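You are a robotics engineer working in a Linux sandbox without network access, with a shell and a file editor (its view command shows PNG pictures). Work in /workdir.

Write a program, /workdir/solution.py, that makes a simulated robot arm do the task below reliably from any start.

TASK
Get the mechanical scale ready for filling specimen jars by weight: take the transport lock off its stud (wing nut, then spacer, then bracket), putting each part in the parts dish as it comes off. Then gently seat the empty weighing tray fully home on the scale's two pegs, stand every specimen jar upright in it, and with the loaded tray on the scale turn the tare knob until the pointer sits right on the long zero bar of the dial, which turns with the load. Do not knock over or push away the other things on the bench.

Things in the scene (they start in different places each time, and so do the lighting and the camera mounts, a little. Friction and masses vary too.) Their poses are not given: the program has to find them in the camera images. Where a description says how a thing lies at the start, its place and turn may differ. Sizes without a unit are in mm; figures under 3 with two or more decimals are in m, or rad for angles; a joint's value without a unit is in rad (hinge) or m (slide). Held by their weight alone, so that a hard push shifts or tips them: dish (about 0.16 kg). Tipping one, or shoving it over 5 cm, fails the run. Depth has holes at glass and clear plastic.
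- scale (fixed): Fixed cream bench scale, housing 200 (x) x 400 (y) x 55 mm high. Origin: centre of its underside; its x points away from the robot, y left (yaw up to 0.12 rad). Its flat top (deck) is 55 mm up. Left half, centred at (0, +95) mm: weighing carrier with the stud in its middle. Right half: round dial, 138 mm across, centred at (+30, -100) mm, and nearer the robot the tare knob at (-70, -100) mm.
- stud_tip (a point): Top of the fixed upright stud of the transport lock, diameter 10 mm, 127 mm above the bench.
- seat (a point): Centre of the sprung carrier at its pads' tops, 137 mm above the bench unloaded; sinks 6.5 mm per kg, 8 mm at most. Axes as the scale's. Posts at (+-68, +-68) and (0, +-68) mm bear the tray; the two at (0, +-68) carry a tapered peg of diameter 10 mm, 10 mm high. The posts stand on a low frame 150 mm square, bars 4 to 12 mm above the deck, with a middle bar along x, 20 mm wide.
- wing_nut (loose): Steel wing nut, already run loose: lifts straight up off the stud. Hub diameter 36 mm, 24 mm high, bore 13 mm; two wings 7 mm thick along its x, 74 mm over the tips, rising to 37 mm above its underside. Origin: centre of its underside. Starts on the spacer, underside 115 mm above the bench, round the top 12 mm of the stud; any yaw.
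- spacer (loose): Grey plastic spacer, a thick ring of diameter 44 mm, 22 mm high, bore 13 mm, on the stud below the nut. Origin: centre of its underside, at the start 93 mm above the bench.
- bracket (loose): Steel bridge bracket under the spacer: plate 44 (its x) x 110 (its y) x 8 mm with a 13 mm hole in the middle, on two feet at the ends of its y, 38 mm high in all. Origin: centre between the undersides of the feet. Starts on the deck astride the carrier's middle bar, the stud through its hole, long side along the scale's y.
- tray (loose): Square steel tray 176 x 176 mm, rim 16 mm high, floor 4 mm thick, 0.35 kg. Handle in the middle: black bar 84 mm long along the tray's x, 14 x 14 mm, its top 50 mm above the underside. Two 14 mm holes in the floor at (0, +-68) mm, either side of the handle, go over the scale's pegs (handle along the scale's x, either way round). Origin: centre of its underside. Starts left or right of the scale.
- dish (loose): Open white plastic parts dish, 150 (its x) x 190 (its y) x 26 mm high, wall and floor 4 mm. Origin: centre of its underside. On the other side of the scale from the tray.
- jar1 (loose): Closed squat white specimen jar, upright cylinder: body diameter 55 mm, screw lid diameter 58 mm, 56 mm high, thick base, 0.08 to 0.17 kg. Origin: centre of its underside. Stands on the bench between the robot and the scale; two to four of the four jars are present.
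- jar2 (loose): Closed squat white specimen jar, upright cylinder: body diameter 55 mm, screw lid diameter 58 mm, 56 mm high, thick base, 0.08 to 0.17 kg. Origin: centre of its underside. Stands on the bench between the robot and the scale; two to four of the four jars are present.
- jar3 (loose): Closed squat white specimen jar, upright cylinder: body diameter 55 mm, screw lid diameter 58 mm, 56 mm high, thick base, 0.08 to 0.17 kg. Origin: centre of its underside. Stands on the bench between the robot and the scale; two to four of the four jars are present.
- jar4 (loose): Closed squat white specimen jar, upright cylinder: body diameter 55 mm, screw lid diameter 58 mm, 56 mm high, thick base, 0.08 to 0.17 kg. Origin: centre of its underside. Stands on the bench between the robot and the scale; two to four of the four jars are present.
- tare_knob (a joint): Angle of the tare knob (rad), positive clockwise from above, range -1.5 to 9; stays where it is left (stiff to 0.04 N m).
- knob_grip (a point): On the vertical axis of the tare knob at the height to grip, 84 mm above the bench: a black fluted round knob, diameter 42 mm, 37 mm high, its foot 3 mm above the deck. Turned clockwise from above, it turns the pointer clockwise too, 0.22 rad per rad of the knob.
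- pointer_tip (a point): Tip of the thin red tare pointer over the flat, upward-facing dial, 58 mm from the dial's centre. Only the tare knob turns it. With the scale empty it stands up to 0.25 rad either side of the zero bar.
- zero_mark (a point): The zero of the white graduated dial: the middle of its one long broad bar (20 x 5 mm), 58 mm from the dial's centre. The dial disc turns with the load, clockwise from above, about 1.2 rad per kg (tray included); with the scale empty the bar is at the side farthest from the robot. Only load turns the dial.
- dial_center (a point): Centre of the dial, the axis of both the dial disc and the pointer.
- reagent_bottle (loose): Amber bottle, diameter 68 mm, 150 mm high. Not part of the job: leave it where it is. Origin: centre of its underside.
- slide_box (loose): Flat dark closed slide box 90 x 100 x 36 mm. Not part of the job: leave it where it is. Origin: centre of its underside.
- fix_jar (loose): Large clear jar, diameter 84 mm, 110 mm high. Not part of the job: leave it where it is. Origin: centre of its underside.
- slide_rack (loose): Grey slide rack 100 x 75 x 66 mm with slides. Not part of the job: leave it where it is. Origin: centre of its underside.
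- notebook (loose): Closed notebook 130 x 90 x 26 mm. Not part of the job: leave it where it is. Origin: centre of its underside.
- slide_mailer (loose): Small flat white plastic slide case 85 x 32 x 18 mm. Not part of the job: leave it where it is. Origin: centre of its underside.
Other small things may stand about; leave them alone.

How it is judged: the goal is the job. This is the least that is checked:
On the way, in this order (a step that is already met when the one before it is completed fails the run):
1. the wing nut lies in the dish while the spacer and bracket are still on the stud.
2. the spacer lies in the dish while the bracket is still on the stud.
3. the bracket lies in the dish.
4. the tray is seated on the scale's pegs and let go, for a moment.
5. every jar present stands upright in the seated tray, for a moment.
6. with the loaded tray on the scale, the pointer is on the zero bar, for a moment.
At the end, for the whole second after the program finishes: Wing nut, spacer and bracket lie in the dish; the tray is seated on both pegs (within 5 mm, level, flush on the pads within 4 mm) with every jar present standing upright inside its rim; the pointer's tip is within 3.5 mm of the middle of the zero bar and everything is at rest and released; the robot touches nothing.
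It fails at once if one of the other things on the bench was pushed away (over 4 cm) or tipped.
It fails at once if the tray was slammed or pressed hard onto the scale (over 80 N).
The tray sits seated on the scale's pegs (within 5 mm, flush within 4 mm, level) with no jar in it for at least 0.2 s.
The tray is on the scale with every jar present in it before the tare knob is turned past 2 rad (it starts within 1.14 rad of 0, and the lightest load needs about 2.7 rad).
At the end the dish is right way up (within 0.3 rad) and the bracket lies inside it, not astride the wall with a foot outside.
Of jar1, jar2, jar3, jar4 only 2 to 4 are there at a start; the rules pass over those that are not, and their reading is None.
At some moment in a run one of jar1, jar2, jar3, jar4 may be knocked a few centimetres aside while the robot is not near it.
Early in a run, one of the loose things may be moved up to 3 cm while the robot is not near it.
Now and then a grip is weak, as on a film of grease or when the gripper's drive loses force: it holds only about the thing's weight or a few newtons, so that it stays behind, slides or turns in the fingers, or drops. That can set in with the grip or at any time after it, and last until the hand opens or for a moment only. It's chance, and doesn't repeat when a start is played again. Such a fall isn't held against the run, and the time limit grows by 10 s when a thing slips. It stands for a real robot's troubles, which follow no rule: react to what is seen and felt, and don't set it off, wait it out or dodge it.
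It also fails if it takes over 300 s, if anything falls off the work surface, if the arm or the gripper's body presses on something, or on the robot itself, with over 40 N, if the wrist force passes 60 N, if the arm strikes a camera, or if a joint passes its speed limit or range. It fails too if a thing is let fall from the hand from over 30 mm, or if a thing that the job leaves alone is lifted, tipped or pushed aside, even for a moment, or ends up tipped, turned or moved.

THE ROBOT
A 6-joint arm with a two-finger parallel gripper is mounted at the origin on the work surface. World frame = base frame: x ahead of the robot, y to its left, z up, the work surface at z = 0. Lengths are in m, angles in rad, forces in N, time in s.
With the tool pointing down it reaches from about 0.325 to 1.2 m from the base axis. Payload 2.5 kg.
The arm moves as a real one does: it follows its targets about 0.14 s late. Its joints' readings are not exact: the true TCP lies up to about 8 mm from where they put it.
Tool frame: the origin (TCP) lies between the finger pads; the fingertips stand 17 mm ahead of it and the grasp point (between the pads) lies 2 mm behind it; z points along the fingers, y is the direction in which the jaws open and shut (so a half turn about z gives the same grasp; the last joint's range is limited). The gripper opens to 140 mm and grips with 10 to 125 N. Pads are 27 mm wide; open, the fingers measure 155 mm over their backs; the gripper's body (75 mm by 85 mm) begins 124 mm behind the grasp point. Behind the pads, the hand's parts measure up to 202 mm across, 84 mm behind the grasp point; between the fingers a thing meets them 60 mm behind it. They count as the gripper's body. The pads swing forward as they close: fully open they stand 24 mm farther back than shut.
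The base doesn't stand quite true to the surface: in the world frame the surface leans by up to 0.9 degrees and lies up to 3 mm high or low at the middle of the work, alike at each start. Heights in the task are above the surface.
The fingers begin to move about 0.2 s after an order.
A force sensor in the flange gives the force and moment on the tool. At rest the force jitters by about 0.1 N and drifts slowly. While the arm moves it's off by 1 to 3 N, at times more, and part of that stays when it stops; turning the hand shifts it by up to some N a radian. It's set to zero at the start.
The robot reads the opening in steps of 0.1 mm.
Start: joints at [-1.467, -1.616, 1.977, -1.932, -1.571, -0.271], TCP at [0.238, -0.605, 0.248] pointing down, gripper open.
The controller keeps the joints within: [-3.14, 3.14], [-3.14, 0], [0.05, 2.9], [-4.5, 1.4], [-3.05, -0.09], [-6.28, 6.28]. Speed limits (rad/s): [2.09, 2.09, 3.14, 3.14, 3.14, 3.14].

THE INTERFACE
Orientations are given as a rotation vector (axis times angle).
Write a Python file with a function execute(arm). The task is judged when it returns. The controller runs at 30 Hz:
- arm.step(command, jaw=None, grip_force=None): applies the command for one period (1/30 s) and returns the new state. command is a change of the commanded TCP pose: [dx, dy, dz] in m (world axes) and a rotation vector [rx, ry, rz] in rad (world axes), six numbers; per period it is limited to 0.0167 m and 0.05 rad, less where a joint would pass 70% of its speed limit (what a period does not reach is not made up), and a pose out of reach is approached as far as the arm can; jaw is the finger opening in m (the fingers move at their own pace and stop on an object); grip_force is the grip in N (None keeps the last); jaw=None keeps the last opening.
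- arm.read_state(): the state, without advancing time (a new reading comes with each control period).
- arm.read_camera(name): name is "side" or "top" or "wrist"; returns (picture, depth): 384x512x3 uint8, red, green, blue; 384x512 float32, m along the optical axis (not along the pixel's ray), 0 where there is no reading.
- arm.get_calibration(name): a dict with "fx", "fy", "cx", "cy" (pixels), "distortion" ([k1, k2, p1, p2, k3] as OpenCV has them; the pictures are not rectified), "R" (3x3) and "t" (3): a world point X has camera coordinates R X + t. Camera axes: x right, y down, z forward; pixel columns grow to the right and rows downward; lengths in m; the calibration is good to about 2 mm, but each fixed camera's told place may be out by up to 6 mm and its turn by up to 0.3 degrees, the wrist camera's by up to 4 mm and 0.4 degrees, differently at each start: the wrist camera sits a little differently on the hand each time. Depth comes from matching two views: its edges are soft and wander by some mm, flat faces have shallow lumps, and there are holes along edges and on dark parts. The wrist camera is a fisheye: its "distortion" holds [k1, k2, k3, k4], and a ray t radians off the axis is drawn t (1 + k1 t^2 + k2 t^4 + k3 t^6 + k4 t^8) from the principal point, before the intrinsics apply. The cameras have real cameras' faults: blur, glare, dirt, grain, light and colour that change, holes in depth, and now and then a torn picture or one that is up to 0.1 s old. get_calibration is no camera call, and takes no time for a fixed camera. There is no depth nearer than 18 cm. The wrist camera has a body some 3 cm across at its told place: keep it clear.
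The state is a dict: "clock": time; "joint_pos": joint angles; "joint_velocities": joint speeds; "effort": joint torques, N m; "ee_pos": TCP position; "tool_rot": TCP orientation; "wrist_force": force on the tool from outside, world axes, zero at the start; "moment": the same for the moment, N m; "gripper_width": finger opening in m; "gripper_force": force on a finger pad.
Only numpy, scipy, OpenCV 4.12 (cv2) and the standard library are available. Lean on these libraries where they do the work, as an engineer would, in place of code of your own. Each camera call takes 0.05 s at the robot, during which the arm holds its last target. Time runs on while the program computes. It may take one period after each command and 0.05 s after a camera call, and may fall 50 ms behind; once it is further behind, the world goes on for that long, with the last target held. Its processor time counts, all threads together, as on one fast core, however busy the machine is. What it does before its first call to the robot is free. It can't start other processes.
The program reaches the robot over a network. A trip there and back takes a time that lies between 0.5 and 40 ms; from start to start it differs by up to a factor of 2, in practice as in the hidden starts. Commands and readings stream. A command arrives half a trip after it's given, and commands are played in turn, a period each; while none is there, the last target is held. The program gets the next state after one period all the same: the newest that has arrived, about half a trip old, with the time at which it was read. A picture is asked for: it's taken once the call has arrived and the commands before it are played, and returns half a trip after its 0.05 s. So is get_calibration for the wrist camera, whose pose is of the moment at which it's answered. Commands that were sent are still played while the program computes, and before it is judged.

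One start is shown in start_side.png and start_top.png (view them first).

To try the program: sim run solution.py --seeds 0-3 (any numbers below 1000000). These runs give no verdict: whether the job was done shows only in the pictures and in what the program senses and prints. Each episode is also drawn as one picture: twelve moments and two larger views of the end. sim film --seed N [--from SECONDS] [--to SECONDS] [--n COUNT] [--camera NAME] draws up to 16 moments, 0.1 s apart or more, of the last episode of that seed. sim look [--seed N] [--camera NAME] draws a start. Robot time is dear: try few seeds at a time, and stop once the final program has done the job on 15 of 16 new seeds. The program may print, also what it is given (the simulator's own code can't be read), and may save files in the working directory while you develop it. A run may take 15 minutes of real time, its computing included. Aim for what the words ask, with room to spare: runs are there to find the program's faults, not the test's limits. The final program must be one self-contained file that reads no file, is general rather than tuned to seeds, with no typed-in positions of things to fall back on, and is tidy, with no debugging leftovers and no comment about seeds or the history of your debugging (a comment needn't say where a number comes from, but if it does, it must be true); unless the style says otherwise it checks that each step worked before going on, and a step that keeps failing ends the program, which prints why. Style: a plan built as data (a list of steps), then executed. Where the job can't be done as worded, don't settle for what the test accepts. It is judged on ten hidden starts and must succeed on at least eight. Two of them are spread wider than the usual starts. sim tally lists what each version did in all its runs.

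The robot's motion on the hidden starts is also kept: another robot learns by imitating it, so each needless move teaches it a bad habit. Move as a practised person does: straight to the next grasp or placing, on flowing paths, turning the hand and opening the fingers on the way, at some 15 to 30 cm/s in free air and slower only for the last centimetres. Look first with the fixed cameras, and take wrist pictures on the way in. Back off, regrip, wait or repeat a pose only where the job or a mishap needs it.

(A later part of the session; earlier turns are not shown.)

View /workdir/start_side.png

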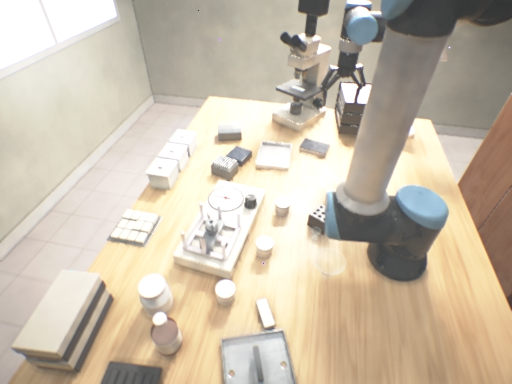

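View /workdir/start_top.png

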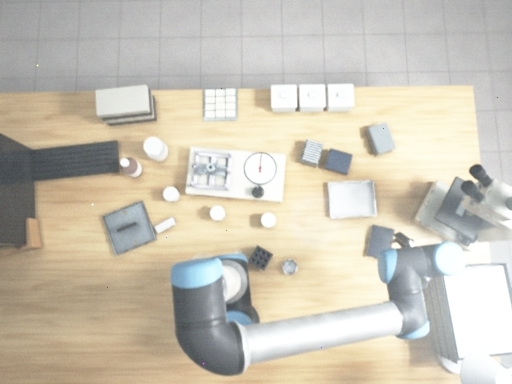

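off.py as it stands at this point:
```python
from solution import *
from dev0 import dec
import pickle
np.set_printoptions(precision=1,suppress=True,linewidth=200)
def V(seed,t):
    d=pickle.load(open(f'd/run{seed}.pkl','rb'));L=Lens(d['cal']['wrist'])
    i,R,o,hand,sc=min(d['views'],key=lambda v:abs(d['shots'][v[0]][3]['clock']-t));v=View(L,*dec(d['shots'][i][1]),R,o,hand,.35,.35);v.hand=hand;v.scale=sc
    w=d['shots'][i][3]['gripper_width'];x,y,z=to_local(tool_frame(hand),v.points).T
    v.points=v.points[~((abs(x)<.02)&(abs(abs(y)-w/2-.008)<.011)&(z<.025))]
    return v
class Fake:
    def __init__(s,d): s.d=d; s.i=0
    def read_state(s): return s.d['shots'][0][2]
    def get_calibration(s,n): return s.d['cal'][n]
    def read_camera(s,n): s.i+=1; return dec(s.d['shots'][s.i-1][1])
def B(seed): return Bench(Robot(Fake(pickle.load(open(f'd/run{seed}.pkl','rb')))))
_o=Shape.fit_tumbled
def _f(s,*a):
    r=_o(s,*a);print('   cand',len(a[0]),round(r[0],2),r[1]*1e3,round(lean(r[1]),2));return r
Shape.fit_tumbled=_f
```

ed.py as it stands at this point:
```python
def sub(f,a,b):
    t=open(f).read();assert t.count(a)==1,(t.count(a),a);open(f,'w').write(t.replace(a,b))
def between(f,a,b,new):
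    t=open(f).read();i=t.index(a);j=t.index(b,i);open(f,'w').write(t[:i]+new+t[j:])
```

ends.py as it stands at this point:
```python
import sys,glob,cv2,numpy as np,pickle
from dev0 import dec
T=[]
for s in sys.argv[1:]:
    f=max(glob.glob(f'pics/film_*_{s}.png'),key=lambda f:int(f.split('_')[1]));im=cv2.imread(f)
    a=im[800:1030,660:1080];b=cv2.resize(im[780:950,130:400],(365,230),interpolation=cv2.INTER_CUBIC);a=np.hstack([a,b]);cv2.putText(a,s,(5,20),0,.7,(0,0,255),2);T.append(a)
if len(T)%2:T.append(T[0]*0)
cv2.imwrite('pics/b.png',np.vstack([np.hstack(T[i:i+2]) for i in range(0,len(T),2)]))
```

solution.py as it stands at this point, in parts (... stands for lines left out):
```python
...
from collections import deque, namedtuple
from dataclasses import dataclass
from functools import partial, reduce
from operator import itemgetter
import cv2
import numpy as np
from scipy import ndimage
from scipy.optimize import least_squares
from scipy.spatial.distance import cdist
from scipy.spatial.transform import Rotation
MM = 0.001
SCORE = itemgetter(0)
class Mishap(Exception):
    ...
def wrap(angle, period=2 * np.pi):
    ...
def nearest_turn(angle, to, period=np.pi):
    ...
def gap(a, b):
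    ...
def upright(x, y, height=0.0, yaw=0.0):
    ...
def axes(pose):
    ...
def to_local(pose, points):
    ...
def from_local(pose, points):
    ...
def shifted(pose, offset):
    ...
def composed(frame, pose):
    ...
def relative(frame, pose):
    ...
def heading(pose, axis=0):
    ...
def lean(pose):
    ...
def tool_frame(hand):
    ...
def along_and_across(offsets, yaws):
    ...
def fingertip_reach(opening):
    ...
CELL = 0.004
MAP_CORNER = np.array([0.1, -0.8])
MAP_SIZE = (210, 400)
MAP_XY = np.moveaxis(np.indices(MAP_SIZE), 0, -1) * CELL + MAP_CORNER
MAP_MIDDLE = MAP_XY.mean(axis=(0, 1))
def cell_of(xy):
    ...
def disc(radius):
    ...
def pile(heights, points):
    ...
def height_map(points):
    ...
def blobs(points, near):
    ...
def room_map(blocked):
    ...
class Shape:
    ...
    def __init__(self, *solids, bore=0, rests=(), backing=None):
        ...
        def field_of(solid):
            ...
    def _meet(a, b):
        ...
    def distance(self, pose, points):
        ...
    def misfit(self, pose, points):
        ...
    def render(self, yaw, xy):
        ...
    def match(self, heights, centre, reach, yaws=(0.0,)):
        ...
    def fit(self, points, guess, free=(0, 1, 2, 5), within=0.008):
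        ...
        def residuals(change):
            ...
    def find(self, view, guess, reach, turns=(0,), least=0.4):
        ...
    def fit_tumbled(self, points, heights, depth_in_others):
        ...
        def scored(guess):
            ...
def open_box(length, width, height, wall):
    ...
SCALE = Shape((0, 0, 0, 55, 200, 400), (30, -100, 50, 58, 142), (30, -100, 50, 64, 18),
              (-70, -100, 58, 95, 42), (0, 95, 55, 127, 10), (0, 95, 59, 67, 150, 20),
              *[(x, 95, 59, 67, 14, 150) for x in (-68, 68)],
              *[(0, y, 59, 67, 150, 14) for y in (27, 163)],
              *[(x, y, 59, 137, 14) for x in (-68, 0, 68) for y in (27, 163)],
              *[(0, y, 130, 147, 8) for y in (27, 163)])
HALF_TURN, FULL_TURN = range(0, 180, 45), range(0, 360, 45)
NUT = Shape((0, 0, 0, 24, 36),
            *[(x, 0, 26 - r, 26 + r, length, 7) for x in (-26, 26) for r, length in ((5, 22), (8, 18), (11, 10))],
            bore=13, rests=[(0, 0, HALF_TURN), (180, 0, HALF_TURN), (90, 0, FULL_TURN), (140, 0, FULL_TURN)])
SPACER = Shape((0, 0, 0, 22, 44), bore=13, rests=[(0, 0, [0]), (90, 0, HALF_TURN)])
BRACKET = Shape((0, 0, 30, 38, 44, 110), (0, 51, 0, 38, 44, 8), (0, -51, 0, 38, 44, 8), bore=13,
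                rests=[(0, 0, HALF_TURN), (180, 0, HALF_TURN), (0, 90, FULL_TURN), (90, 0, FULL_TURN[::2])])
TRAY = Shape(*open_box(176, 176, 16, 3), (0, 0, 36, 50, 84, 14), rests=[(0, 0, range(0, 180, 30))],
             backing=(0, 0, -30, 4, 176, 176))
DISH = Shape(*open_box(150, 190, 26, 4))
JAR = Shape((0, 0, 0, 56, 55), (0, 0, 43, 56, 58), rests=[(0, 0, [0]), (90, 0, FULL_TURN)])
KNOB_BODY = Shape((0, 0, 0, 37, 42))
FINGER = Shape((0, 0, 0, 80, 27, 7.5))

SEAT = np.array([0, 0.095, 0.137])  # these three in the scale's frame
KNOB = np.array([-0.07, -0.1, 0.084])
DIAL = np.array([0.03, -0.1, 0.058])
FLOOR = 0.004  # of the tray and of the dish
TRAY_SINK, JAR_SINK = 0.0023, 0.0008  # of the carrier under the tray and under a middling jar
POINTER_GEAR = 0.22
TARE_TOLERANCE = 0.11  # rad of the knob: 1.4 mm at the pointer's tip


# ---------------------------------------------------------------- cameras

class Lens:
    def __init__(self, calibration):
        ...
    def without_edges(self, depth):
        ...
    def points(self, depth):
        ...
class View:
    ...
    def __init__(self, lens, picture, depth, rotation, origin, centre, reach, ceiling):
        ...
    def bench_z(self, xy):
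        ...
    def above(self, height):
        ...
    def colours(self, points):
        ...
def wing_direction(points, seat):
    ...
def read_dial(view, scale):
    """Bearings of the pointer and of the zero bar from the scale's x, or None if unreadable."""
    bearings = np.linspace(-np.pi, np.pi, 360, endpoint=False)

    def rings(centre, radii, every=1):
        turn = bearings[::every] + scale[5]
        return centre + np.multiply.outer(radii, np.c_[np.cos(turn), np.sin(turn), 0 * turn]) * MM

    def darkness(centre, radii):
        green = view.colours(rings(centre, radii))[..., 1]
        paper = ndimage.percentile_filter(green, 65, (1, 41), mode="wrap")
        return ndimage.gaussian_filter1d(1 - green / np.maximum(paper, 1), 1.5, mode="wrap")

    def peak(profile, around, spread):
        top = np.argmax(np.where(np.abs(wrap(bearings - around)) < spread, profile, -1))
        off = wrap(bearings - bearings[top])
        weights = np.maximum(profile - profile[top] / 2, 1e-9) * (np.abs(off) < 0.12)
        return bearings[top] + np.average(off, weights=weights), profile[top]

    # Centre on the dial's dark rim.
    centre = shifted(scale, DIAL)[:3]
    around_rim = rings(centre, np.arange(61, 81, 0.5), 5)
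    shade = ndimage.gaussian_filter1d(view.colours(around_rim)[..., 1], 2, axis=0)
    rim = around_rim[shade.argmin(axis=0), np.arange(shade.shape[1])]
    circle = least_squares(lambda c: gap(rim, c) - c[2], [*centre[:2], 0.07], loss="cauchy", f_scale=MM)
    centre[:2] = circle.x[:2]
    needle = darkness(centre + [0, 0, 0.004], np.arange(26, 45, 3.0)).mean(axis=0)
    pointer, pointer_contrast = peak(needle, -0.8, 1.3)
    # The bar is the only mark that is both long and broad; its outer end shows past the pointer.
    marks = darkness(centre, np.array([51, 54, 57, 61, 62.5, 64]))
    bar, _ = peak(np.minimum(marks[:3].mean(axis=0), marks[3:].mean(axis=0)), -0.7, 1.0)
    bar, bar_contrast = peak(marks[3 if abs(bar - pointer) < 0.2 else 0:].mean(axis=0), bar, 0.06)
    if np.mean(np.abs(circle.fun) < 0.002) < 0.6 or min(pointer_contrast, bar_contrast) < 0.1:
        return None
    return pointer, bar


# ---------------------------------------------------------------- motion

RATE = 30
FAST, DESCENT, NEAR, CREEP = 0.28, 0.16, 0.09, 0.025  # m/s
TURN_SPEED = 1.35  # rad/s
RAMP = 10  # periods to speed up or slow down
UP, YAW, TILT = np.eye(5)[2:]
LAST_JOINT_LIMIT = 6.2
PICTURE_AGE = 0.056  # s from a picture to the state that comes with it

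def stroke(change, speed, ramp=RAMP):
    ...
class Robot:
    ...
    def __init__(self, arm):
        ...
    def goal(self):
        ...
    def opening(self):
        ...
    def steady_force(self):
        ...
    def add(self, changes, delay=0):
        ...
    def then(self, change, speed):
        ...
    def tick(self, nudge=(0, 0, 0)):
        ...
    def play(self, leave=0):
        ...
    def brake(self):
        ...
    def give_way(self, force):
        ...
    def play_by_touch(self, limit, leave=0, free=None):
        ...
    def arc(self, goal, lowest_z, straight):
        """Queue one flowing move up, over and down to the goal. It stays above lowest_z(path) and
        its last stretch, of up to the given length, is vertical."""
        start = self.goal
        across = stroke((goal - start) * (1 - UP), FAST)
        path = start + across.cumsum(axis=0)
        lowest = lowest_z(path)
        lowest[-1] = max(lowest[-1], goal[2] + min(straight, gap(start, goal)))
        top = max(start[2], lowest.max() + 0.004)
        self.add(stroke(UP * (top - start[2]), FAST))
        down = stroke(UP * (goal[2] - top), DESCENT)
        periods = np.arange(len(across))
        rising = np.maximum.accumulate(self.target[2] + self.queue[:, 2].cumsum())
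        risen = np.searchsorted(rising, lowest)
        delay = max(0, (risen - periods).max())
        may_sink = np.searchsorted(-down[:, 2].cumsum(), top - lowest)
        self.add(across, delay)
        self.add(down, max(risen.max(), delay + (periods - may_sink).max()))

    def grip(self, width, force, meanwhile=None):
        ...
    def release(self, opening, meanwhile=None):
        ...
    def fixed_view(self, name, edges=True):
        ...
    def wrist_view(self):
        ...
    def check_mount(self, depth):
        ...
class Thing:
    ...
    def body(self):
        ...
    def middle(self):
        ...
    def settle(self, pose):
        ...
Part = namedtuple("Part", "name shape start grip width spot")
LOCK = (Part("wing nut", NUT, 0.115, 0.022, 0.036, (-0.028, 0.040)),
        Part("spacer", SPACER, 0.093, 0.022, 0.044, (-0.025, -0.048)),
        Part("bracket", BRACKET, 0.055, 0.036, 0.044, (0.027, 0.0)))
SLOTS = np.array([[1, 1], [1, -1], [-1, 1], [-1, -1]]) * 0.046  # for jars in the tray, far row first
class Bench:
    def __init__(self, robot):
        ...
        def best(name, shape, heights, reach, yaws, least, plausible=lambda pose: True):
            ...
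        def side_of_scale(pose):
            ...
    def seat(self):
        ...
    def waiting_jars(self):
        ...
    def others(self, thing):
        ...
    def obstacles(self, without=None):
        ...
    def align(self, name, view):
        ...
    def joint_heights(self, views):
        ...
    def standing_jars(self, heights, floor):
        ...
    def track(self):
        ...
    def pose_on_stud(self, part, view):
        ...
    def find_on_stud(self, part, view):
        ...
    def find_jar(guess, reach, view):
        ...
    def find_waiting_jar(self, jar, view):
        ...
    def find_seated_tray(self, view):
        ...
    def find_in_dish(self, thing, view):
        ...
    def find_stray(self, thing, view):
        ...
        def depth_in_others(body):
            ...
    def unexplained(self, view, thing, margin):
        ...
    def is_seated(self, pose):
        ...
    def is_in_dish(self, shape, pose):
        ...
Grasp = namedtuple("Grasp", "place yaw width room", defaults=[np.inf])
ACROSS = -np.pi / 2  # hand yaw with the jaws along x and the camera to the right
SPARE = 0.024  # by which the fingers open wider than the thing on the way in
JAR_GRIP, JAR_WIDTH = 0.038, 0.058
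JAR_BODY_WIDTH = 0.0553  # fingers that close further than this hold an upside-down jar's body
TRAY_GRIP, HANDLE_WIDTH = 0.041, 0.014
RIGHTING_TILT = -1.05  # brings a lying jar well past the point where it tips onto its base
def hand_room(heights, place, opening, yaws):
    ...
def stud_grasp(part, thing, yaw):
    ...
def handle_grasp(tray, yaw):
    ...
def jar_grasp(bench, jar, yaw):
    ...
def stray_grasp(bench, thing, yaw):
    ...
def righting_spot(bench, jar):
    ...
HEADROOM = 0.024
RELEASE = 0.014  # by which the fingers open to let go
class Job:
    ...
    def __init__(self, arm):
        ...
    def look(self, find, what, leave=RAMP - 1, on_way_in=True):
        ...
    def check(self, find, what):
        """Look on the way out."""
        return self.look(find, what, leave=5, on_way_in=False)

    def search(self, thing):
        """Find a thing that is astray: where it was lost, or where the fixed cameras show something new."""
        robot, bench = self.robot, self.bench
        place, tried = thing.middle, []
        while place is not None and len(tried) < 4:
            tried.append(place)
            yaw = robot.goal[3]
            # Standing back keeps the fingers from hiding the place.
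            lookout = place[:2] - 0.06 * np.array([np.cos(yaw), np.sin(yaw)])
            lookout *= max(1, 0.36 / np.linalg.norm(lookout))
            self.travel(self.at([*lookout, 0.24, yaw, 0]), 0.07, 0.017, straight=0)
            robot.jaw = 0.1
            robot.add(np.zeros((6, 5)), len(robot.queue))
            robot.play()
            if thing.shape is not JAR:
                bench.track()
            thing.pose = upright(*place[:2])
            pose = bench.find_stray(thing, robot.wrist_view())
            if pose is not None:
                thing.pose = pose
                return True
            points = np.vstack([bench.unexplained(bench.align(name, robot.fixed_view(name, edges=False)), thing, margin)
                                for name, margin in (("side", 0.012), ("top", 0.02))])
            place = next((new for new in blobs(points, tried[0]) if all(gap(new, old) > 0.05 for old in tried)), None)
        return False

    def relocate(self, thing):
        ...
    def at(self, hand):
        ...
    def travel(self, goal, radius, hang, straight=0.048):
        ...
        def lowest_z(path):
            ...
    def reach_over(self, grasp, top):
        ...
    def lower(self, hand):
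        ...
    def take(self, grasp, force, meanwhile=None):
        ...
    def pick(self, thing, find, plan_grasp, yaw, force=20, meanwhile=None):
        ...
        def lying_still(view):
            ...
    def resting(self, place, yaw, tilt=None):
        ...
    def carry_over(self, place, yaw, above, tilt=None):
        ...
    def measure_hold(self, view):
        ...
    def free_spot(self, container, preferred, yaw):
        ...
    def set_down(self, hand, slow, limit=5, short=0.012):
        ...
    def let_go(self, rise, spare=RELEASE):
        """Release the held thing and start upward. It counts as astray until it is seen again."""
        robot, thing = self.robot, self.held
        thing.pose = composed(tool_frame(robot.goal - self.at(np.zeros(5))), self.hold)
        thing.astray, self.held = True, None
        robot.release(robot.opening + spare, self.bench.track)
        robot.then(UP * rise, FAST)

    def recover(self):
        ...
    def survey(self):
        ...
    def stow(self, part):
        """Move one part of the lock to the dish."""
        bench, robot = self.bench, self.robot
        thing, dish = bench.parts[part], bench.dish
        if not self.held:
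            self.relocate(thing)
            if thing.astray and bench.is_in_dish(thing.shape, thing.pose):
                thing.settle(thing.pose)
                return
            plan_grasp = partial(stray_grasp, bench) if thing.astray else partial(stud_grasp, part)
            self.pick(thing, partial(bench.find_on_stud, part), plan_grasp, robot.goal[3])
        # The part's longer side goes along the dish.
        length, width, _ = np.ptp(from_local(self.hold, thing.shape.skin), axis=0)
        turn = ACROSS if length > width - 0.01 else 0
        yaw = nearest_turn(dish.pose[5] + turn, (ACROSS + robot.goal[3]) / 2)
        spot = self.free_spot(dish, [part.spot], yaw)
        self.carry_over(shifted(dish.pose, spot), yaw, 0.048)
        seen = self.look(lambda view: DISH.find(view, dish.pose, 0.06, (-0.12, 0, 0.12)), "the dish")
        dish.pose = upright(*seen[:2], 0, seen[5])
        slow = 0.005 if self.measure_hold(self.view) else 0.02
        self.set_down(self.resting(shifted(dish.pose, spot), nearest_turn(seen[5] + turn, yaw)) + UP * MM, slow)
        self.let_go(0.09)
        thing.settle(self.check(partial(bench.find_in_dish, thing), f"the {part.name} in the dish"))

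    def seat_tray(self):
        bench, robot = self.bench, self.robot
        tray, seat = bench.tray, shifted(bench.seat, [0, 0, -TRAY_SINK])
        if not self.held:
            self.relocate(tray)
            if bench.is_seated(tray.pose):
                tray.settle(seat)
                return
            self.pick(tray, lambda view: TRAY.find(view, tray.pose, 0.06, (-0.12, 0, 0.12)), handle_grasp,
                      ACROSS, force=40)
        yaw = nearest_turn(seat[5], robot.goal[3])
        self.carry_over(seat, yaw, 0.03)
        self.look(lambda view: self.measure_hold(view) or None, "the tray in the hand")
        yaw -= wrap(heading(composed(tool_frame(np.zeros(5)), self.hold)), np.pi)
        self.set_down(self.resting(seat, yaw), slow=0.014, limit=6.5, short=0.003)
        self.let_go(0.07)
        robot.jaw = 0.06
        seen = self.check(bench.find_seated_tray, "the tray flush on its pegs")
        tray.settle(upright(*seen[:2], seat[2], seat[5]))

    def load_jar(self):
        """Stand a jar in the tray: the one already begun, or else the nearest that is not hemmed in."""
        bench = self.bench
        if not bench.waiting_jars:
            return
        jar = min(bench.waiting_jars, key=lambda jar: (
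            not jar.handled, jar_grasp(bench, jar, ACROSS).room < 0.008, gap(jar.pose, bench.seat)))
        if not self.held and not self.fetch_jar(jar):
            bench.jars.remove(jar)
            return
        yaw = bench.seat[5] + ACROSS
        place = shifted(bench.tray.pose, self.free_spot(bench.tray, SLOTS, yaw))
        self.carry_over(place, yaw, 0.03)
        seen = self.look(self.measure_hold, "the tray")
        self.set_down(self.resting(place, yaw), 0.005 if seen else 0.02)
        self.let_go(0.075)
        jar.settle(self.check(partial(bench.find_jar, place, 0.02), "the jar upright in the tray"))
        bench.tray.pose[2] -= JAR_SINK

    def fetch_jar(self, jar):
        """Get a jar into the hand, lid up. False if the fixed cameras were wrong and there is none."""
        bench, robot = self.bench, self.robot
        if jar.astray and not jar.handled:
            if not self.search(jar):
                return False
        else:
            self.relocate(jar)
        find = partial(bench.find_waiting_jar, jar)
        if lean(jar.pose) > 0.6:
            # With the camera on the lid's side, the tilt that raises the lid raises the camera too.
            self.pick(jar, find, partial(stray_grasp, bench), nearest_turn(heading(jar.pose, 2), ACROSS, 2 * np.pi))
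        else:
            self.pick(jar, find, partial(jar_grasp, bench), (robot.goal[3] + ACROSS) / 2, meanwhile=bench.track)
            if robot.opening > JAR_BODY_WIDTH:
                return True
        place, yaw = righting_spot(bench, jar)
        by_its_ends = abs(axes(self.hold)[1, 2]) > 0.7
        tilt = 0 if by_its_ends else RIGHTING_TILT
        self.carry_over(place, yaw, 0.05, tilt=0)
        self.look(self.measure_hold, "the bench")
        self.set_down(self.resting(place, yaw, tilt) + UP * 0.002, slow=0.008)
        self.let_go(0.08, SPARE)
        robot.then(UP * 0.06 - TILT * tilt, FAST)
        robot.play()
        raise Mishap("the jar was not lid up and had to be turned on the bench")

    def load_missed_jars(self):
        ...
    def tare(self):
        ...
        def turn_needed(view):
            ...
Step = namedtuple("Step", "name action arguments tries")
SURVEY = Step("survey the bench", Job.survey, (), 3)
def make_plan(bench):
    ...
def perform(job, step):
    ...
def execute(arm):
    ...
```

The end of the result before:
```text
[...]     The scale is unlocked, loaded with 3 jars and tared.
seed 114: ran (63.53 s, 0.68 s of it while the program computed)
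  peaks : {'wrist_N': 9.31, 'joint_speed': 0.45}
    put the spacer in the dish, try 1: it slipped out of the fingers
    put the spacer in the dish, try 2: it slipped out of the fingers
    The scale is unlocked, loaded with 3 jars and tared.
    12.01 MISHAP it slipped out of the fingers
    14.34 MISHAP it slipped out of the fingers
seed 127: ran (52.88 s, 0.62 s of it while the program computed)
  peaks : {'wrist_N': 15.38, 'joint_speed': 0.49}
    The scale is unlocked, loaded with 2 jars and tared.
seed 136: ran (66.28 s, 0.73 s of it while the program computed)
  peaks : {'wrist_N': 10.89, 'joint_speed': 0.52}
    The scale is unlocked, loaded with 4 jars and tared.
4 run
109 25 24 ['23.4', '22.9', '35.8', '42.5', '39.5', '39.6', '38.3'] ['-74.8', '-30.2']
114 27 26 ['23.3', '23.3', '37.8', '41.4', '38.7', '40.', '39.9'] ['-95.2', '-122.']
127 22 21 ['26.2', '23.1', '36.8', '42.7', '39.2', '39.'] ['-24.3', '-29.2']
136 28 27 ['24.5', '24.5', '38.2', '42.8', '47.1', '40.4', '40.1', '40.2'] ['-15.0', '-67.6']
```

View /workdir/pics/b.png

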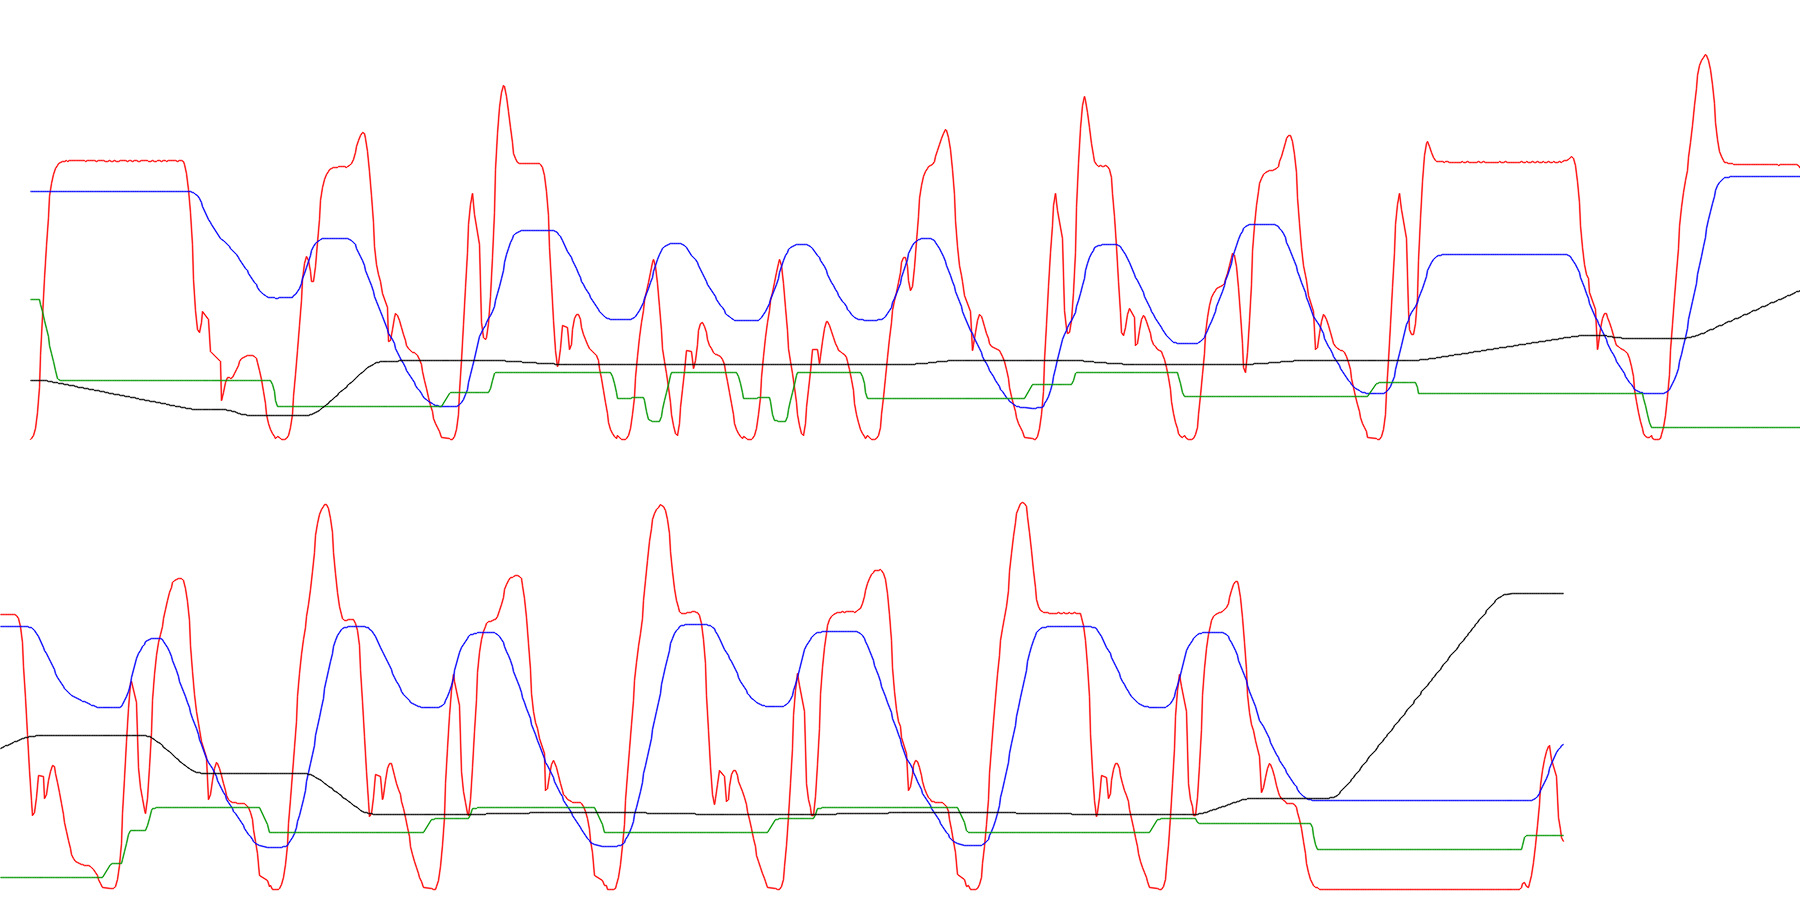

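```bash
cd /workdir; python3 - <<'E'
from off import *
import solution,inspect
src=inspect.getsource(read_dial);R={};T=[]
for s in(8,13,15,19,20,109,114,127,136,11,12,18):
    d=pickle.load(open(f'd/run{s}.pkl','rb'));N=d['notes']
    t0=[float(l[:6]) for l in N if 'upright in' in l][-1];t1=[float(l[:6]) for l in N if 'look the dial' in l];tg=[float(l[:6]) for l in N if ' grip ' in l][-1]
    turn=-sum(l[0][5] for l in d['log'] if tg<l[2]['clock']<t1[0]);vs=[V(s,t) for t in(t0,t1[0],t1[-1])]
    for h in('0.001','0.002','0.003','0.004'):
        g=dict(vars(solution));exec(src.replace('0.004',h),g);r=[g['read_dial'](v,v.scale) for v in vs];e=[a-b for a,b in r]
        R.setdefault(h,[]).append([e[0]-turn*.22,e[1],e[2]])
    v=vs[1];c=shifted(v.scale,DIAL)[:3];a=r[1][1]+v.scale[5];x,y=np.meshgrid(np.linspace(.075,.0,300),np.linspace(.017,-.017,136),indexing='ij')
    T.append(v.colours(from_local(upright(*c,a),np.dstack([x,y,0*x])))[...,::-1].astype(np.uint8))
for h,r in R.items():r=np.array(r)*58;print(h,'predicted-close',(r[:,0]-r[:,1]),'close',r[:,1].mean().round(2),'up-close',(r[:,2]-r[:,1]).std().round(2))
cv2.imwrite('pics/b.png',np.hstack(T))
E
```

View /workdir/pics/b.png

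```text
0.001 predicted-close [-2.1 -1.  -1.  -1.6 -2.  -1.5 -1.  -0.6 -1.2 -0.4 -0.5 -0.5] close -0.31 up-close 0.39
0.002 predicted-close [-1.7 -0.6 -0.7 -0.8 -1.5 -0.7 -0.2 -0.3 -0.7 -0.2 -0.1 -0.1] close -0.31 up-close 0.39
0.003 predicted-close [-1.3 -0.2 -0.2 -0.1 -1.1  0.1  0.6 -0.  -0.2 -0.   0.2  0.3] close -0.31 up-close 0.39
0.004 predicted-close [-0.9  0.2  0.1  0.6 -0.6  0.9  1.3  0.3  0.3  0.2  0.5  0.7] close -0.31 up-close 0.38
```

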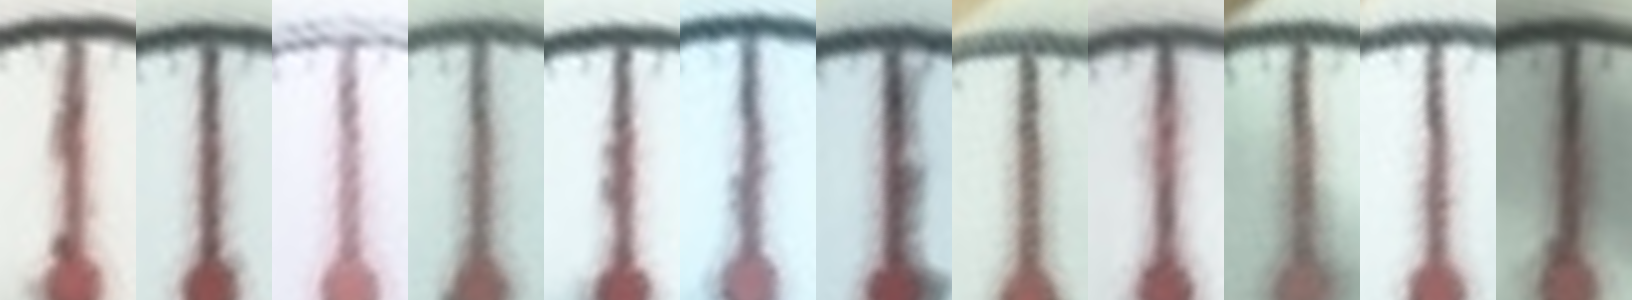

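```bash
cd /workdir; python3 - <<'E'
from off import *
import solution,inspect
src=inspect.getsource(read_dial);R={}
src=src.replace("def darkness(centre, radii):","def darkness(centre, radii, ch=1):").replace("radii))[..., 1]","radii))[..., ch]").replace("needle = darkness(centre + [0, 0, 0.004], np.arange(26, 45, 3.0)).mean(axis=0)","needle = (darkness(centre + [0, 0, 0.004], np.arange(26, 45, 3.0))-K*darkness(centre + [0, 0, 0.004], np.arange(26, 45, 3.0),0)).mean(axis=0)").replace("profile[top] / 2","profile[top]*TH").replace("return pointer, bar","return pointer, bar, pointer_contrast, bar_contrast, np.mean(np.abs(circle.fun) < 0.002)").replace("< 0.1:","< 0.0:")
for s in(8,13,15,19,20,109,114,127,136,11,12,18):
    d=pickle.load(open(f'd/run{s}.pkl','rb'));N=d['notes']
    t0=[float(l[:6]) for l in N if 'upright in' in l][-1];t1=[float(l[:6]) for l in N if 'look the dial' in l];tg=[float(l[:6]) for l in N if ' grip ' in l][-1]
    turn=-sum(l[0][5] for l in d['log'] if tg<l[2]['clock']<t1[0]);vs=[V(s,t) for t in(t0,t1[0],t1[-1])]
    for K in(0,.5,.8):
      for TH in(.5,.7):
        g=dict(vars(solution),K=K,TH=TH);exec(src,g);r=[g['read_dial'](v,v.scale) for v in vs];e=[a[0]-a[1] for a in r]
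        R.setdefault((K,TH),[]).append([e[0]-turn*.22,e[1],e[2]])
        if (K,TH)==(0,.5):print(s,(np.array(r)[:,2:].T.ravel()*100).astype(int))
for h,r in R.items():r=np.array(r)*58;print(h,'pred-close rms %.2f'%np.sqrt(((r[:,0]-r[:,1])**2).mean()),'up-close %.2f'%(r[:,2]-r[:,1]).std(),r[:,1])
E
```

```text
8 [35 48 42 36 30 32 95 94 91]
13 [36 49 48 33 27 29 95 94 95]
15 [29 31 32 15 19 23 93 94 95]
19 [27 39 34 27 28 23 94 95 94]
20 [40 48 43 33 29 25 91 90 87]
109 [31 41 41 26 25 28 90 94 90]
114 [29 52 49 27 29 33 95 97 95]
127 [37 43 41 31 28 26 94 95 95]
136 [34 45 45 29 30 32 94 95 95]
11 [32 38 33 31 28 25 86 94 94]
12 [37 43 45 43 31 30 95 95 95]
18 [23 41 42 23 30 27 91 95 95]
(0, 0.5) pred-close rms 0.65 up-close 0.38 [ 0.9 -0.2 -0.1 -0.8  0.6 -0.9 -1.3 -0.3 -0.2 -0.2 -0.5 -0.7]
(0, 0.7) pred-close rms 0.58 up-close 0.34 [ 0.7 -0.2 -0.  -0.7  0.5 -0.9 -1.1 -0.2 -0.2 -0.2 -0.5 -0.7]
(0.5, 0.5) pred-close rms 0.65 up-close 0.39 [ 0.8 -0.1 -0.2 -0.9  0.4 -1.1 -1.  -0.3 -0.2 -0.1 -0.6 -0.8]
(0.5, 0.7) pred-close rms 0.61 up-close 0.35 [ 0.6 -0.2 -0.1 -0.8  0.3 -1.  -0.9 -0.2 -0.2 -0.  -0.6 -0.8]
(0.8, 0.5) pred-close rms 0.82 up-close 0.54 [ 0.4 -0.1 -0.2 -1.2  0.  -1.4 -0.7 -0.2 -0.2  0.3 -0.7 -1.1]
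(0.8, 0.7) pred-close rms 0.83 up-close 0.48 [ 0.3 -0.1 -0.2 -1.1 -0.1 -1.4 -0.7 -0.1 -0.2  0.4 -0.7 -1. ]
```

```bash
cd /workdir; python3 - <<'E'
from ed import *
sub('p2.py',"profile - profile[top] / 2","profile - 0.65 * profile[top]")
sub('p2.py',"[0, 0, 0.004]","[0, 0, POINTER_HEIGHT]")
sub('p1.py',"POINTER_GEAR = 0.22\n","POINTER_HEIGHT = 0.0035  # above the dial\nPOINTER_GEAR = 0.22\n")
sub('p2.py',"bar_contrast) < 0.1:","bar_contrast) < 0.07:")
sub('p2.py',"FAST, DESCENT, NEAR, CREEP = 0.28, 0.16, 0.09, 0.025","FAST, RISE, DESCENT, NEAR, CREEP = 0.25, 0.19, 0.16, 0.1, 0.025")
sub('p2.py',"(top - start[2]), FAST)","(top - start[2]), RISE)")
sub('p3.py',"robot.then(UP * rise, FAST)","robot.then(UP * rise, RISE)")
sub('p3.py',"leave=5, on_way_in","leave=RAMP - 3, on_way_in")
between('p3.py',"        if not self.held and not self.fetch_jar","        yaw = bench.seat[5] + ACROSS",'''        if not self.held:
            if jar.handled:
                self.relocate(jar)
            elif jar.astray and not self.search(jar):
                print("What the fixed cameras took for a jar is not there.")
                bench.jars.remove(jar)
                return
            self.pick_jar(jar)
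        if axes(self.hold)[2, 2] > -0.7 or self.robot.opening < JAR_BODY_WIDTH:
            self.turn_jar_over(jar)
            raise Mishap("the jar was not lid up and had to be turned on the bench")
''')
between('p3.py',"    def fetch_jar","        place, yaw = righting_spot(bench, jar)\n        by_its",'''    def pick_jar(self, jar):
        bench = self.bench
        find = partial(bench.find_waiting_jar, jar)
        if lean(jar.pose) > 0.6:
            # With the camera on the lid's side, the tilt that raises the lid raises the camera too.
            yaw = nearest_turn(heading(jar.pose, 2), ACROSS, 2 * np.pi)
            self.pick(jar, find, partial(stray_grasp, bench), yaw)
        else:
            yaw = (self.robot.goal[3] + ACROSS) / 2
            self.pick(jar, find, partial(jar_grasp, bench), yaw, meanwhile=bench.track)

    def turn_jar_over(self, jar):
        """Put the held jar down a quarter turn nearer to upright; if held by its ends, just in the open."""
        bench, robot = self.bench, self.robot
''')
sub('p3.py','''        robot.play()
        raise Mishap("the jar was not lid up and had to be turned on the bench")
''','''        robot.play()
''')
E
cat p1.py p2.py p3.py > solution.py; awk 'length>115{print FILENAME": "FNR": "length}' solution.py; wc -l solution.py; sed -n '1,30p;135,345p' solution.py; sed -n '/^class Job/,/def pick(self/p' solution.py
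```

```text
solution.py: 161: 116
solution.py: 972: 120
solution.py: 974: 118
solution.py: 1246: 119
1297 solution.py
"""Unlock the bench scale, seat its tray, load the specimen jars and tare it.

The fixed cameras give the layout. Wrist pictures, taken on the way in and out, refine each grasp,
show how the thing sits in the fingers and check each placing.

Lengths are in m, except in the shape tables (mm). Heights are above the bench. A thing's pose is
[x, y, height, rotation vector], so the last entry of an upright thing's pose is its yaw. The hand's
pose is [x, y, z, yaw, tilt]; tilt turns it about the line between the pads.
"""
from collections import deque, namedtuple
from dataclasses import dataclass
from functools import partial, reduce
from operator import itemgetter

import cv2
import numpy as np
from scipy import ndimage
from scipy.optimize import least_squares
from scipy.spatial.distance import cdist
from scipy.spatial.transform import Rotation

MM = 0.001
SCORE = itemgetter(0)


class Mishap(Exception):
    """A step did not work out; it may be tried again."""


# ---------------------------------------------------------------- geometry
    covered = cv2.morphologyEx(covered, cv2.MORPH_OPEN, np.ones((2, 2)))
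    _, _, stats, middles = cv2.connectedComponentsWithStats(covered)
    middles = middles[1:][stats[1:, cv2.CC_STAT_AREA] > 24, ::-1] * CELL + MAP_CORNER
    return sorted(middles, key=partial(gap, near))


def room_map(blocked):
    """Distance from each cell to the nearest blocked one."""
    return cv2.distanceTransform((~blocked).astype(np.uint8), cv2.DIST_L2, 5) * CELL


# ---------------------------------------------------------------- shapes

class Shape:
    """A rigid thing made of boxes (x, y, bottom, top, length, width) and upright cylinders
    (x, y, bottom, top, diameter), less a central bore, kept as a signed distance field.

    rests: the ways it can lie after a fall, as (roll, pitch, yaws) in degrees.
    backing: a solid under a thin floor, in the field only, so that fits cannot settle on its underside.
    """

    def __init__(self, *solids, bore=0, rests=(), backing=None):
        self.rests = rests
        bounds = np.array([[s[0] + side * s[4], s[1] + side * s[-1], z]
                           for s in solids for side, z in ((-0.5, s[2]), (0.5, s[3]))])
        self.corner = np.floor(bounds.min(axis=0)) - 14
        x, y, z = np.ix_(*(np.arange(a, b + 15, dtype=np.float32) for a, b in zip(self.corner, bounds.max(axis=0))))

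        def field_of(solid):
            middle_x, middle_y, bottom, top, *size = solid
            a, b = np.abs(x - middle_x), np.abs(y - middle_y)
            side = np.hypot(a, b) - size[0] / 2 if len(size) == 1 else self._meet(a - size[0] / 2, b - size[1] / 2)
            return self._meet(side, np.maximum(bottom - z, z - top)) * MM

        self.field = reduce(np.minimum, map(field_of, solids))
        if bore:
            self.field = np.maximum(self.field, (bore / 2 - np.hypot(x, y)) * MM)
        tops = np.where(self.field <= 0, z * MM, 0).max(axis=2)
        self.tops, self.height = ndimage.maximum_filter(tops, 3), tops.max()
        self.radius = gap(np.argwhere(tops) + self.corner[:2], (0, 0)).max() * MM
        self.middle = np.array([0, 0, self.height / 2])
        skin = np.argwhere(np.abs(self.field) < 0.6 * MM)
        self.skin = (skin[np.unique(skin // 3, axis=0, return_index=True)[1]] + self.corner) * MM
        if backing:
            self.field = np.minimum(self.field, field_of(backing))

    @staticmethod
    def _meet(a, b):
        return np.hypot(np.maximum(a, 0), np.maximum(b, 0)) + np.minimum(np.maximum(a, b), 0)

    def distance(self, pose, points):
        index = to_local(pose, points) / MM - self.corner
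        inside = np.clip(index, 0, np.array(self.field.shape) - 1)
        beyond = np.abs(index - inside).sum(axis=1) * MM
        return ndimage.map_coordinates(self.field, inside.T, float, order=1) + beyond

    def misfit(self, pose, points):
        """Distance from the surface; infinite on undersides, which no camera sees."""
        distance = self.distance(pose, points)
        underside = self.distance(pose, points + [0, 0, 0.5 * MM]) < distance - 0.35 * MM
        return np.where(underside, np.inf, np.abs(distance))

    def render(self, yaw, xy):
        """Heights of the thing standing upright at the origin."""
        index = xy @ axes(upright(0, 0, 0, yaw))[:2, :2] / MM - self.corner[:2]
        return ndimage.map_coordinates(self.tops, np.moveaxis(index, -1, 0), np.float32, order=0)

    def match(self, heights, centre, reach, yaws=(0.0,)):
        """Poses within reach of centre, and at its height, where the height map shows the thing's
        outlines, as (score, pose), best first."""
        half = int(self.radius / CELL) + 4
        span = half + int(reach / CELL)
        offsets = (np.moveaxis(np.indices((2 * half + 1,) * 2), 0, -1) - half) * CELL
        i, j = cell_of(centre)
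        patch = np.pad(heights, span)[i:i + 2 * span + 1, j:j + 2 * span + 1]
        seen = np.isfinite(patch).astype(np.float32)
        patch = np.clip(np.nan_to_num(patch - centre[2]), -0.005, self.height + 0.02)
        patch = cv2.GaussianBlur(patch.astype(np.float32), (0, 0), 1)
        scores = []
        for yaw in yaws:
            model = self.render(yaw, offsets)
            band = (cv2.morphologyEx(model, cv2.MORPH_GRADIENT, disc(0.012)) > 0.01).astype(np.float32)
            band /= band.sum()
            model = cv2.GaussianBlur(model, (0, 0), 1)
            model -= (model * band).sum()
            energy = (model ** 2 * band).sum()
            product, mean, square = (cv2.matchTemplate(a, b, cv2.TM_CCORR) for a, b in
                                     ((patch, model * band), (patch, band), (patch ** 2, band)))
            shown = energy if seen.all() else cv2.matchTemplate(seen, model ** 2 * band, cv2.TM_CCORR)
            # The floors keep faint noise and mostly hidden places from scoring well.
            spread = np.maximum(square - mean ** 2, 0) + 0.1 * energy
            scores.append(product / np.sqrt(np.maximum(shown, 0.3 * energy) * spread))
        best, turn = np.max(scores, axis=0), np.argmax(scores, axis=0)
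        peaks = np.argwhere((best == ndimage.maximum_filter(best, 11)) & (best > 0.2))
        found = [(best[a, b], upright(*(MAP_XY[i, j] + (np.array([a, b]) - span + half) * CELL),
                                      centre[2], yaws[turn[a, b]])) for a, b in peaks]
        on_map = [(score, pose) for score, pose in found if gap(MAP_XY[cell_of(pose)], pose) < CELL]
        return sorted(on_map, key=SCORE, reverse=True)

    def fit(self, points, guess, free=(0, 1, 2, 5), within=0.008):
        """Refine the free entries of a pose; also give the number of points on the surface."""
        points = points[gap(points, guess) < self.radius + within]
        points = points[np.abs(self.distance(guess, points)) < within]
        if len(points) < 12:
            return guess, 0
        sample = points[::len(points) // 4000 + 1]
        units = np.eye(6)[list(free)] * np.repeat([MM, MM / self.radius], 3)

        def residuals(change):
            return np.r_[self.distance(guess + change @ units, sample) / MM, 0.05 * change]

        change = np.zeros(len(free))
        for softness in (6, 1.5) if within > 0.01 else (1.5,):
            change = least_squares(residuals, change, loss="cauchy", f_scale=softness, x_scale=softness,
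                                   xtol=3e-3, ftol=1e-4, max_nfev=15).x
        pose = guess + change @ units
        return pose, int((self.misfit(pose, points) < 0.003).sum())

    def find(self, view, guess, reach, turns=(0,), least=0.4):
        """Pose of the thing standing upright near a guess, or None."""
        points = view.points[view.points[:, 2] < guess[2] + self.height + 0.01]
        found = self.match(height_map(points), guess, reach, guess[5] + np.array(turns))
        found = [(score - 2 * gap(pose, guess), pose) for score, pose in found if score > least]
        if not found:
            return None
        pose, count = self.fit(points[points[:, 2] > guess[2] + 0.009], max(found, key=SCORE)[1])
        return pose if count > 80 else None

    def fit_tumbled(self, points, heights, depth_in_others):
        """The pose, any way up, that explains the points best, as (score, pose). A pose loses score
        where it fills space that the height map shows empty, or that other things take up."""
        heights = cv2.dilate(np.nan_to_num(heights, nan=1), None)
        middle = np.percentile(points[:, :2], (3, 97), axis=0).mean(axis=0)
        top = np.percentile(points[:, 2], 97)
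        points = points[::len(points) // 600 + 1]

        def scored(guess):
            pose, _ = self.fit(points, guess, range(6), within=0.05)
            body = from_local(pose, self.skin)
            wrong = (body[:, 2] > heights[cell_of(body)] + 0.005) | (depth_in_others(body) > 0.003)
            return np.exp(-(self.misfit(pose, points) / 0.003) ** 2).mean() - 2 * wrong.mean(), pose

        results = []
        for roll, pitch, yaws in self.rests:
            for yaw in yaws:
                turn = Rotation.from_euler("xyz", [roll, pitch, yaw], degrees=True)
                origin = np.r_[middle - turn.apply(self.middle)[:2], top - turn.apply(self.skin)[:, 2].max()]
                results.append(scored(np.r_[origin, turn.as_rotvec()]))
        # A thin plate may have settled with its underside on the points, so start lower too.
        results.sort(key=SCORE)
        results += [scored(pose - upright(0, 0, 0.008)) for _, pose in results[-6:]]
        return max(results, key=SCORE)


def open_box(length, width, height, wall):
    return [(0, 0, 0, 4, length, width)] + [solid for side in (-0.5, 0.5) for solid in (
        (side * (length - wall), 0, 0, height, wall, width),
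        (0, side * (width - wall), 0, height, length, wall))]


SCALE = Shape((0, 0, 0, 55, 200, 400), (30, -100, 50, 58, 142), (30, -100, 50, 64, 18),
              (-70, -100, 58, 95, 42), (0, 95, 55, 127, 10), (0, 95, 59, 67, 150, 20),
              *[(x, 95, 59, 67, 14, 150) for x in (-68, 68)],
              *[(0, y, 59, 67, 150, 14) for y in (27, 163)],
              *[(x, y, 59, 137, 14) for x in (-68, 0, 68) for y in (27, 163)],
              *[(0, y, 130, 147, 8) for y in (27, 163)])
HALF_TURN, FULL_TURN = range(0, 180, 45), range(0, 360, 45)
NUT = Shape((0, 0, 0, 24, 36),
            *[(x, 0, 26 - r, 26 + r, length, 7) for x in (-26, 26) for r, length in ((5, 22), (8, 18), (11, 10))],
            bore=13, rests=[(0, 0, HALF_TURN), (180, 0, HALF_TURN), (90, 0, FULL_TURN), (140, 0, FULL_TURN)])
SPACER = Shape((0, 0, 0, 22, 44), bore=13, rests=[(0, 0, [0]), (90, 0, HALF_TURN)])
BRACKET = Shape((0, 0, 30, 38, 44, 110), (0, 51, 0, 38, 44, 8), (0, -51, 0, 38, 44, 8), bore=13,
                rests=[(0, 0, HALF_TURN), (180, 0, HALF_TURN), (0, 90, FULL_TURN), (90, 0, FULL_TURN[::2])])
TRAY = Shape(*open_box(176, 176, 16, 3), (0, 0, 36, 50, 84, 14), rests=[(0, 0, range(0, 180, 30))],
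             backing=(0, 0, -30, 4, 176, 176))
DISH = Shape(*open_box(150, 190, 26, 4))
JAR = Shape((0, 0, 0, 56, 55), (0, 0, 43, 56, 58), rests=[(0, 0, [0]), (90, 0, FULL_TURN)])
KNOB_BODY = Shape((0, 0, 0, 37, 42))
FINGER = Shape((0, 0, 0, 80, 27, 7.5))

SEAT = np.array([0, 0.095, 0.137])  # these three in the scale's frame
KNOB = np.array([-0.07, -0.1, 0.084])
DIAL = np.array([0.03, -0.1, 0.058])
FLOOR = 0.004  # of the tray and of the dish
TRAY_SINK, JAR_SINK = 0.0023, 0.0008  # of the carrier under the tray and under a middling jar
POINTER_HEIGHT = 0.0035  # above the dial
POINTER_GEAR = 0.22
TARE_TOLERANCE = 0.11  # rad of the knob: 1.4 mm at the pointer's tip


# ---------------------------------------------------------------- cameras

class Lens:
    def __init__(self, calibration):
        c = calibration
        self.matrix = np.array([[c["fx"], 0, c["cx"]], [0, c["fy"], c["cy"]], [0, 0, 1]])
        self.distortion = np.asarray(c["distortion"], float)
        pixels = np.indices((384, 512))[::-1].reshape(2, -1).T.astype(np.float32)
        fisheye = len(self.distortion) == 4
        self.used = np.flatnonzero(gap(pixels, self.matrix[:2, 2]) < 1.3 * c["fx"])
        undistort = cv2.fisheye.undistortPoints if fisheye else cv2.undistortPoints
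        flat = undistort(pixels[self.used, None], self.matrix, self.distortion)[:, 0]
        self.rays = np.c_[flat, np.ones(len(flat))]

    def without_edges(self, depth):
        """Blank the readings that trail off the edges of things."""
        jump = cv2.dilate(depth, None) - cv2.erode(np.where(depth > 0, depth, np.inf), None)
        return np.where(jump < 7 * depth / self.matrix[0, 0], depth, 0)

    def points(self, depth):
        depth = depth.ravel()[self.used]
class Job:
    """The steps of the job. Each checks its result, raises Mishap if it failed, and can be rerun."""

    def __init__(self, arm):
        self.robot = Robot(arm)
        self.bench = self.view = None
        self.levels = []  # z of the bench under the hand, in each wrist picture on the way in
        self.held = self.hold = self.held_up = None  # thing, its pose in the tool frame, its own up
        self.approach_opening = self.robot.opening

    # ------------------------------------------------------------ looking

    def look(self, find, what, leave=RAMP - 1, on_way_in=True):
        """Take a wrist picture near the end of the queued move and return what find() makes of it;
        if nothing, take more. A stale picture on the way in shows the bench at the wrong level."""
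        expected = [np.median(self.levels) + MM] if self.levels else []
        for remaining in (leave, max(leave - 3, 0), 0, 0, 0):
            self.robot.play(remaining)
            view = self.view = self.robot.wrist_view()
            level = view.bench_z(view.hand)
            if not on_way_in or any(abs(level - other) < 0.0035 for other in expected):
                found = find(view)
                if found is not None:
                    self.levels += [level] * on_way_in
                    return found
            expected.append(level)
            self.robot.tick()
        raise Mishap(f"the wrist camera does not show {what}")

    def check(self, find, what):
        """Look on the way out."""
        return self.look(find, what, leave=RAMP - 3, on_way_in=False)

    def search(self, thing):
        """Find a thing that is astray: where it was lost, or where the fixed cameras show something new."""
        robot, bench = self.robot, self.bench
        place, tried = thing.middle, []
        while place is not None and len(tried) < 4:
            tried.append(place)
            yaw = robot.goal[3]
            # Standing back keeps the fingers from hiding the place.
            lookout = place[:2] - 0.06 * np.array([np.cos(yaw), np.sin(yaw)])
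            lookout *= max(1, 0.36 / np.linalg.norm(lookout))
            self.travel(self.at([*lookout, 0.24, yaw, 0]), 0.07, 0.017, straight=0)
            robot.jaw = 0.1
            robot.add(np.zeros((6, 5)), len(robot.queue))
            robot.play()
            if thing.shape is not JAR:
                bench.track()
            thing.pose = upright(*place[:2])
            pose = bench.find_stray(thing, robot.wrist_view())
            if pose is not None:
                thing.pose = pose
                return True
            points = np.vstack([bench.unexplained(bench.align(name, robot.fixed_view(name, edges=False)), thing, margin)
                                for name, margin in (("side", 0.012), ("top", 0.02))])
            place = next((new for new in blobs(points, tried[0]) if all(gap(new, old) > 0.05 for old in tried)), None)
        return False

    def relocate(self, thing):
        if thing.astray and not self.search(thing):
            self.robot.then(YAW * (np.pi if self.robot.goal[3] < ACROSS else -np.pi), FAST)
            raise Mishap(f"the {thing.name} is nowhere to be seen")

    # ------------------------------------------------------------ moving

    def at(self, hand):
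        """A hand pose with its height above the bench turned into the robot's z."""
        return np.array(hand) + UP * (self.levels[-1] if self.levels else 0)

    def travel(self, goal, radius, hang, straight=0.048):
        """Queue a move on which a load of this radius, hanging so far below the TCP, clears all."""
        heights = cv2.dilate(self.bench.obstacles(self.held), None)[::2, ::2]
        tall = heights > 0.02
        lowest = self.at(UP * (hang + HEADROOM))[2]

        def lowest_z(path):
            under = cdist(path[:, :2], MAP_XY[::2, ::2][tall]) < radius
            return lowest + (under * heights[tall]).max(axis=1)

        self.robot.arc(goal, lowest_z, straight)

    def reach_over(self, grasp, top):
        """Head for just above a thing's top, setting the fingers on the way."""
        self.robot.jaw = self.approach_opening = np.clip(grasp.width + SPARE, 0.046, 0.14)
        self.travel(self.at([*grasp.place[:2], top + 0.038, grasp.yaw, 0]), self.robot.jaw / 2 + 0.018, 0.017)

    def lower(self, hand):
        """Queue the last stretch down; if the hand is well off line it lines up first."""
        change = self.at(hand) - self.robot.goal
        sideways = stroke(change * (1 - UP), DESCENT)
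        off_line = gap(change, (0, 0)) > 0.012 or np.abs(change[3:]).max() > 0.2
        self.robot.add(sideways)
        self.robot.add(stroke(change * UP, NEAR), len(sideways) - RAMP // 2 if off_line else 0)

    def take(self, grasp, force, meanwhile=None):
        self.lower([*grasp.place, grasp.yaw, 0])
        if not self.robot.play_by_touch(8, leave=3):
            raise Mishap("the fingers met something on the way down")
        self.robot.grip(grasp.width, force, meanwhile)

    def pick(self, thing, find, plan_grasp, yaw, force=20, meanwhile=None):
```

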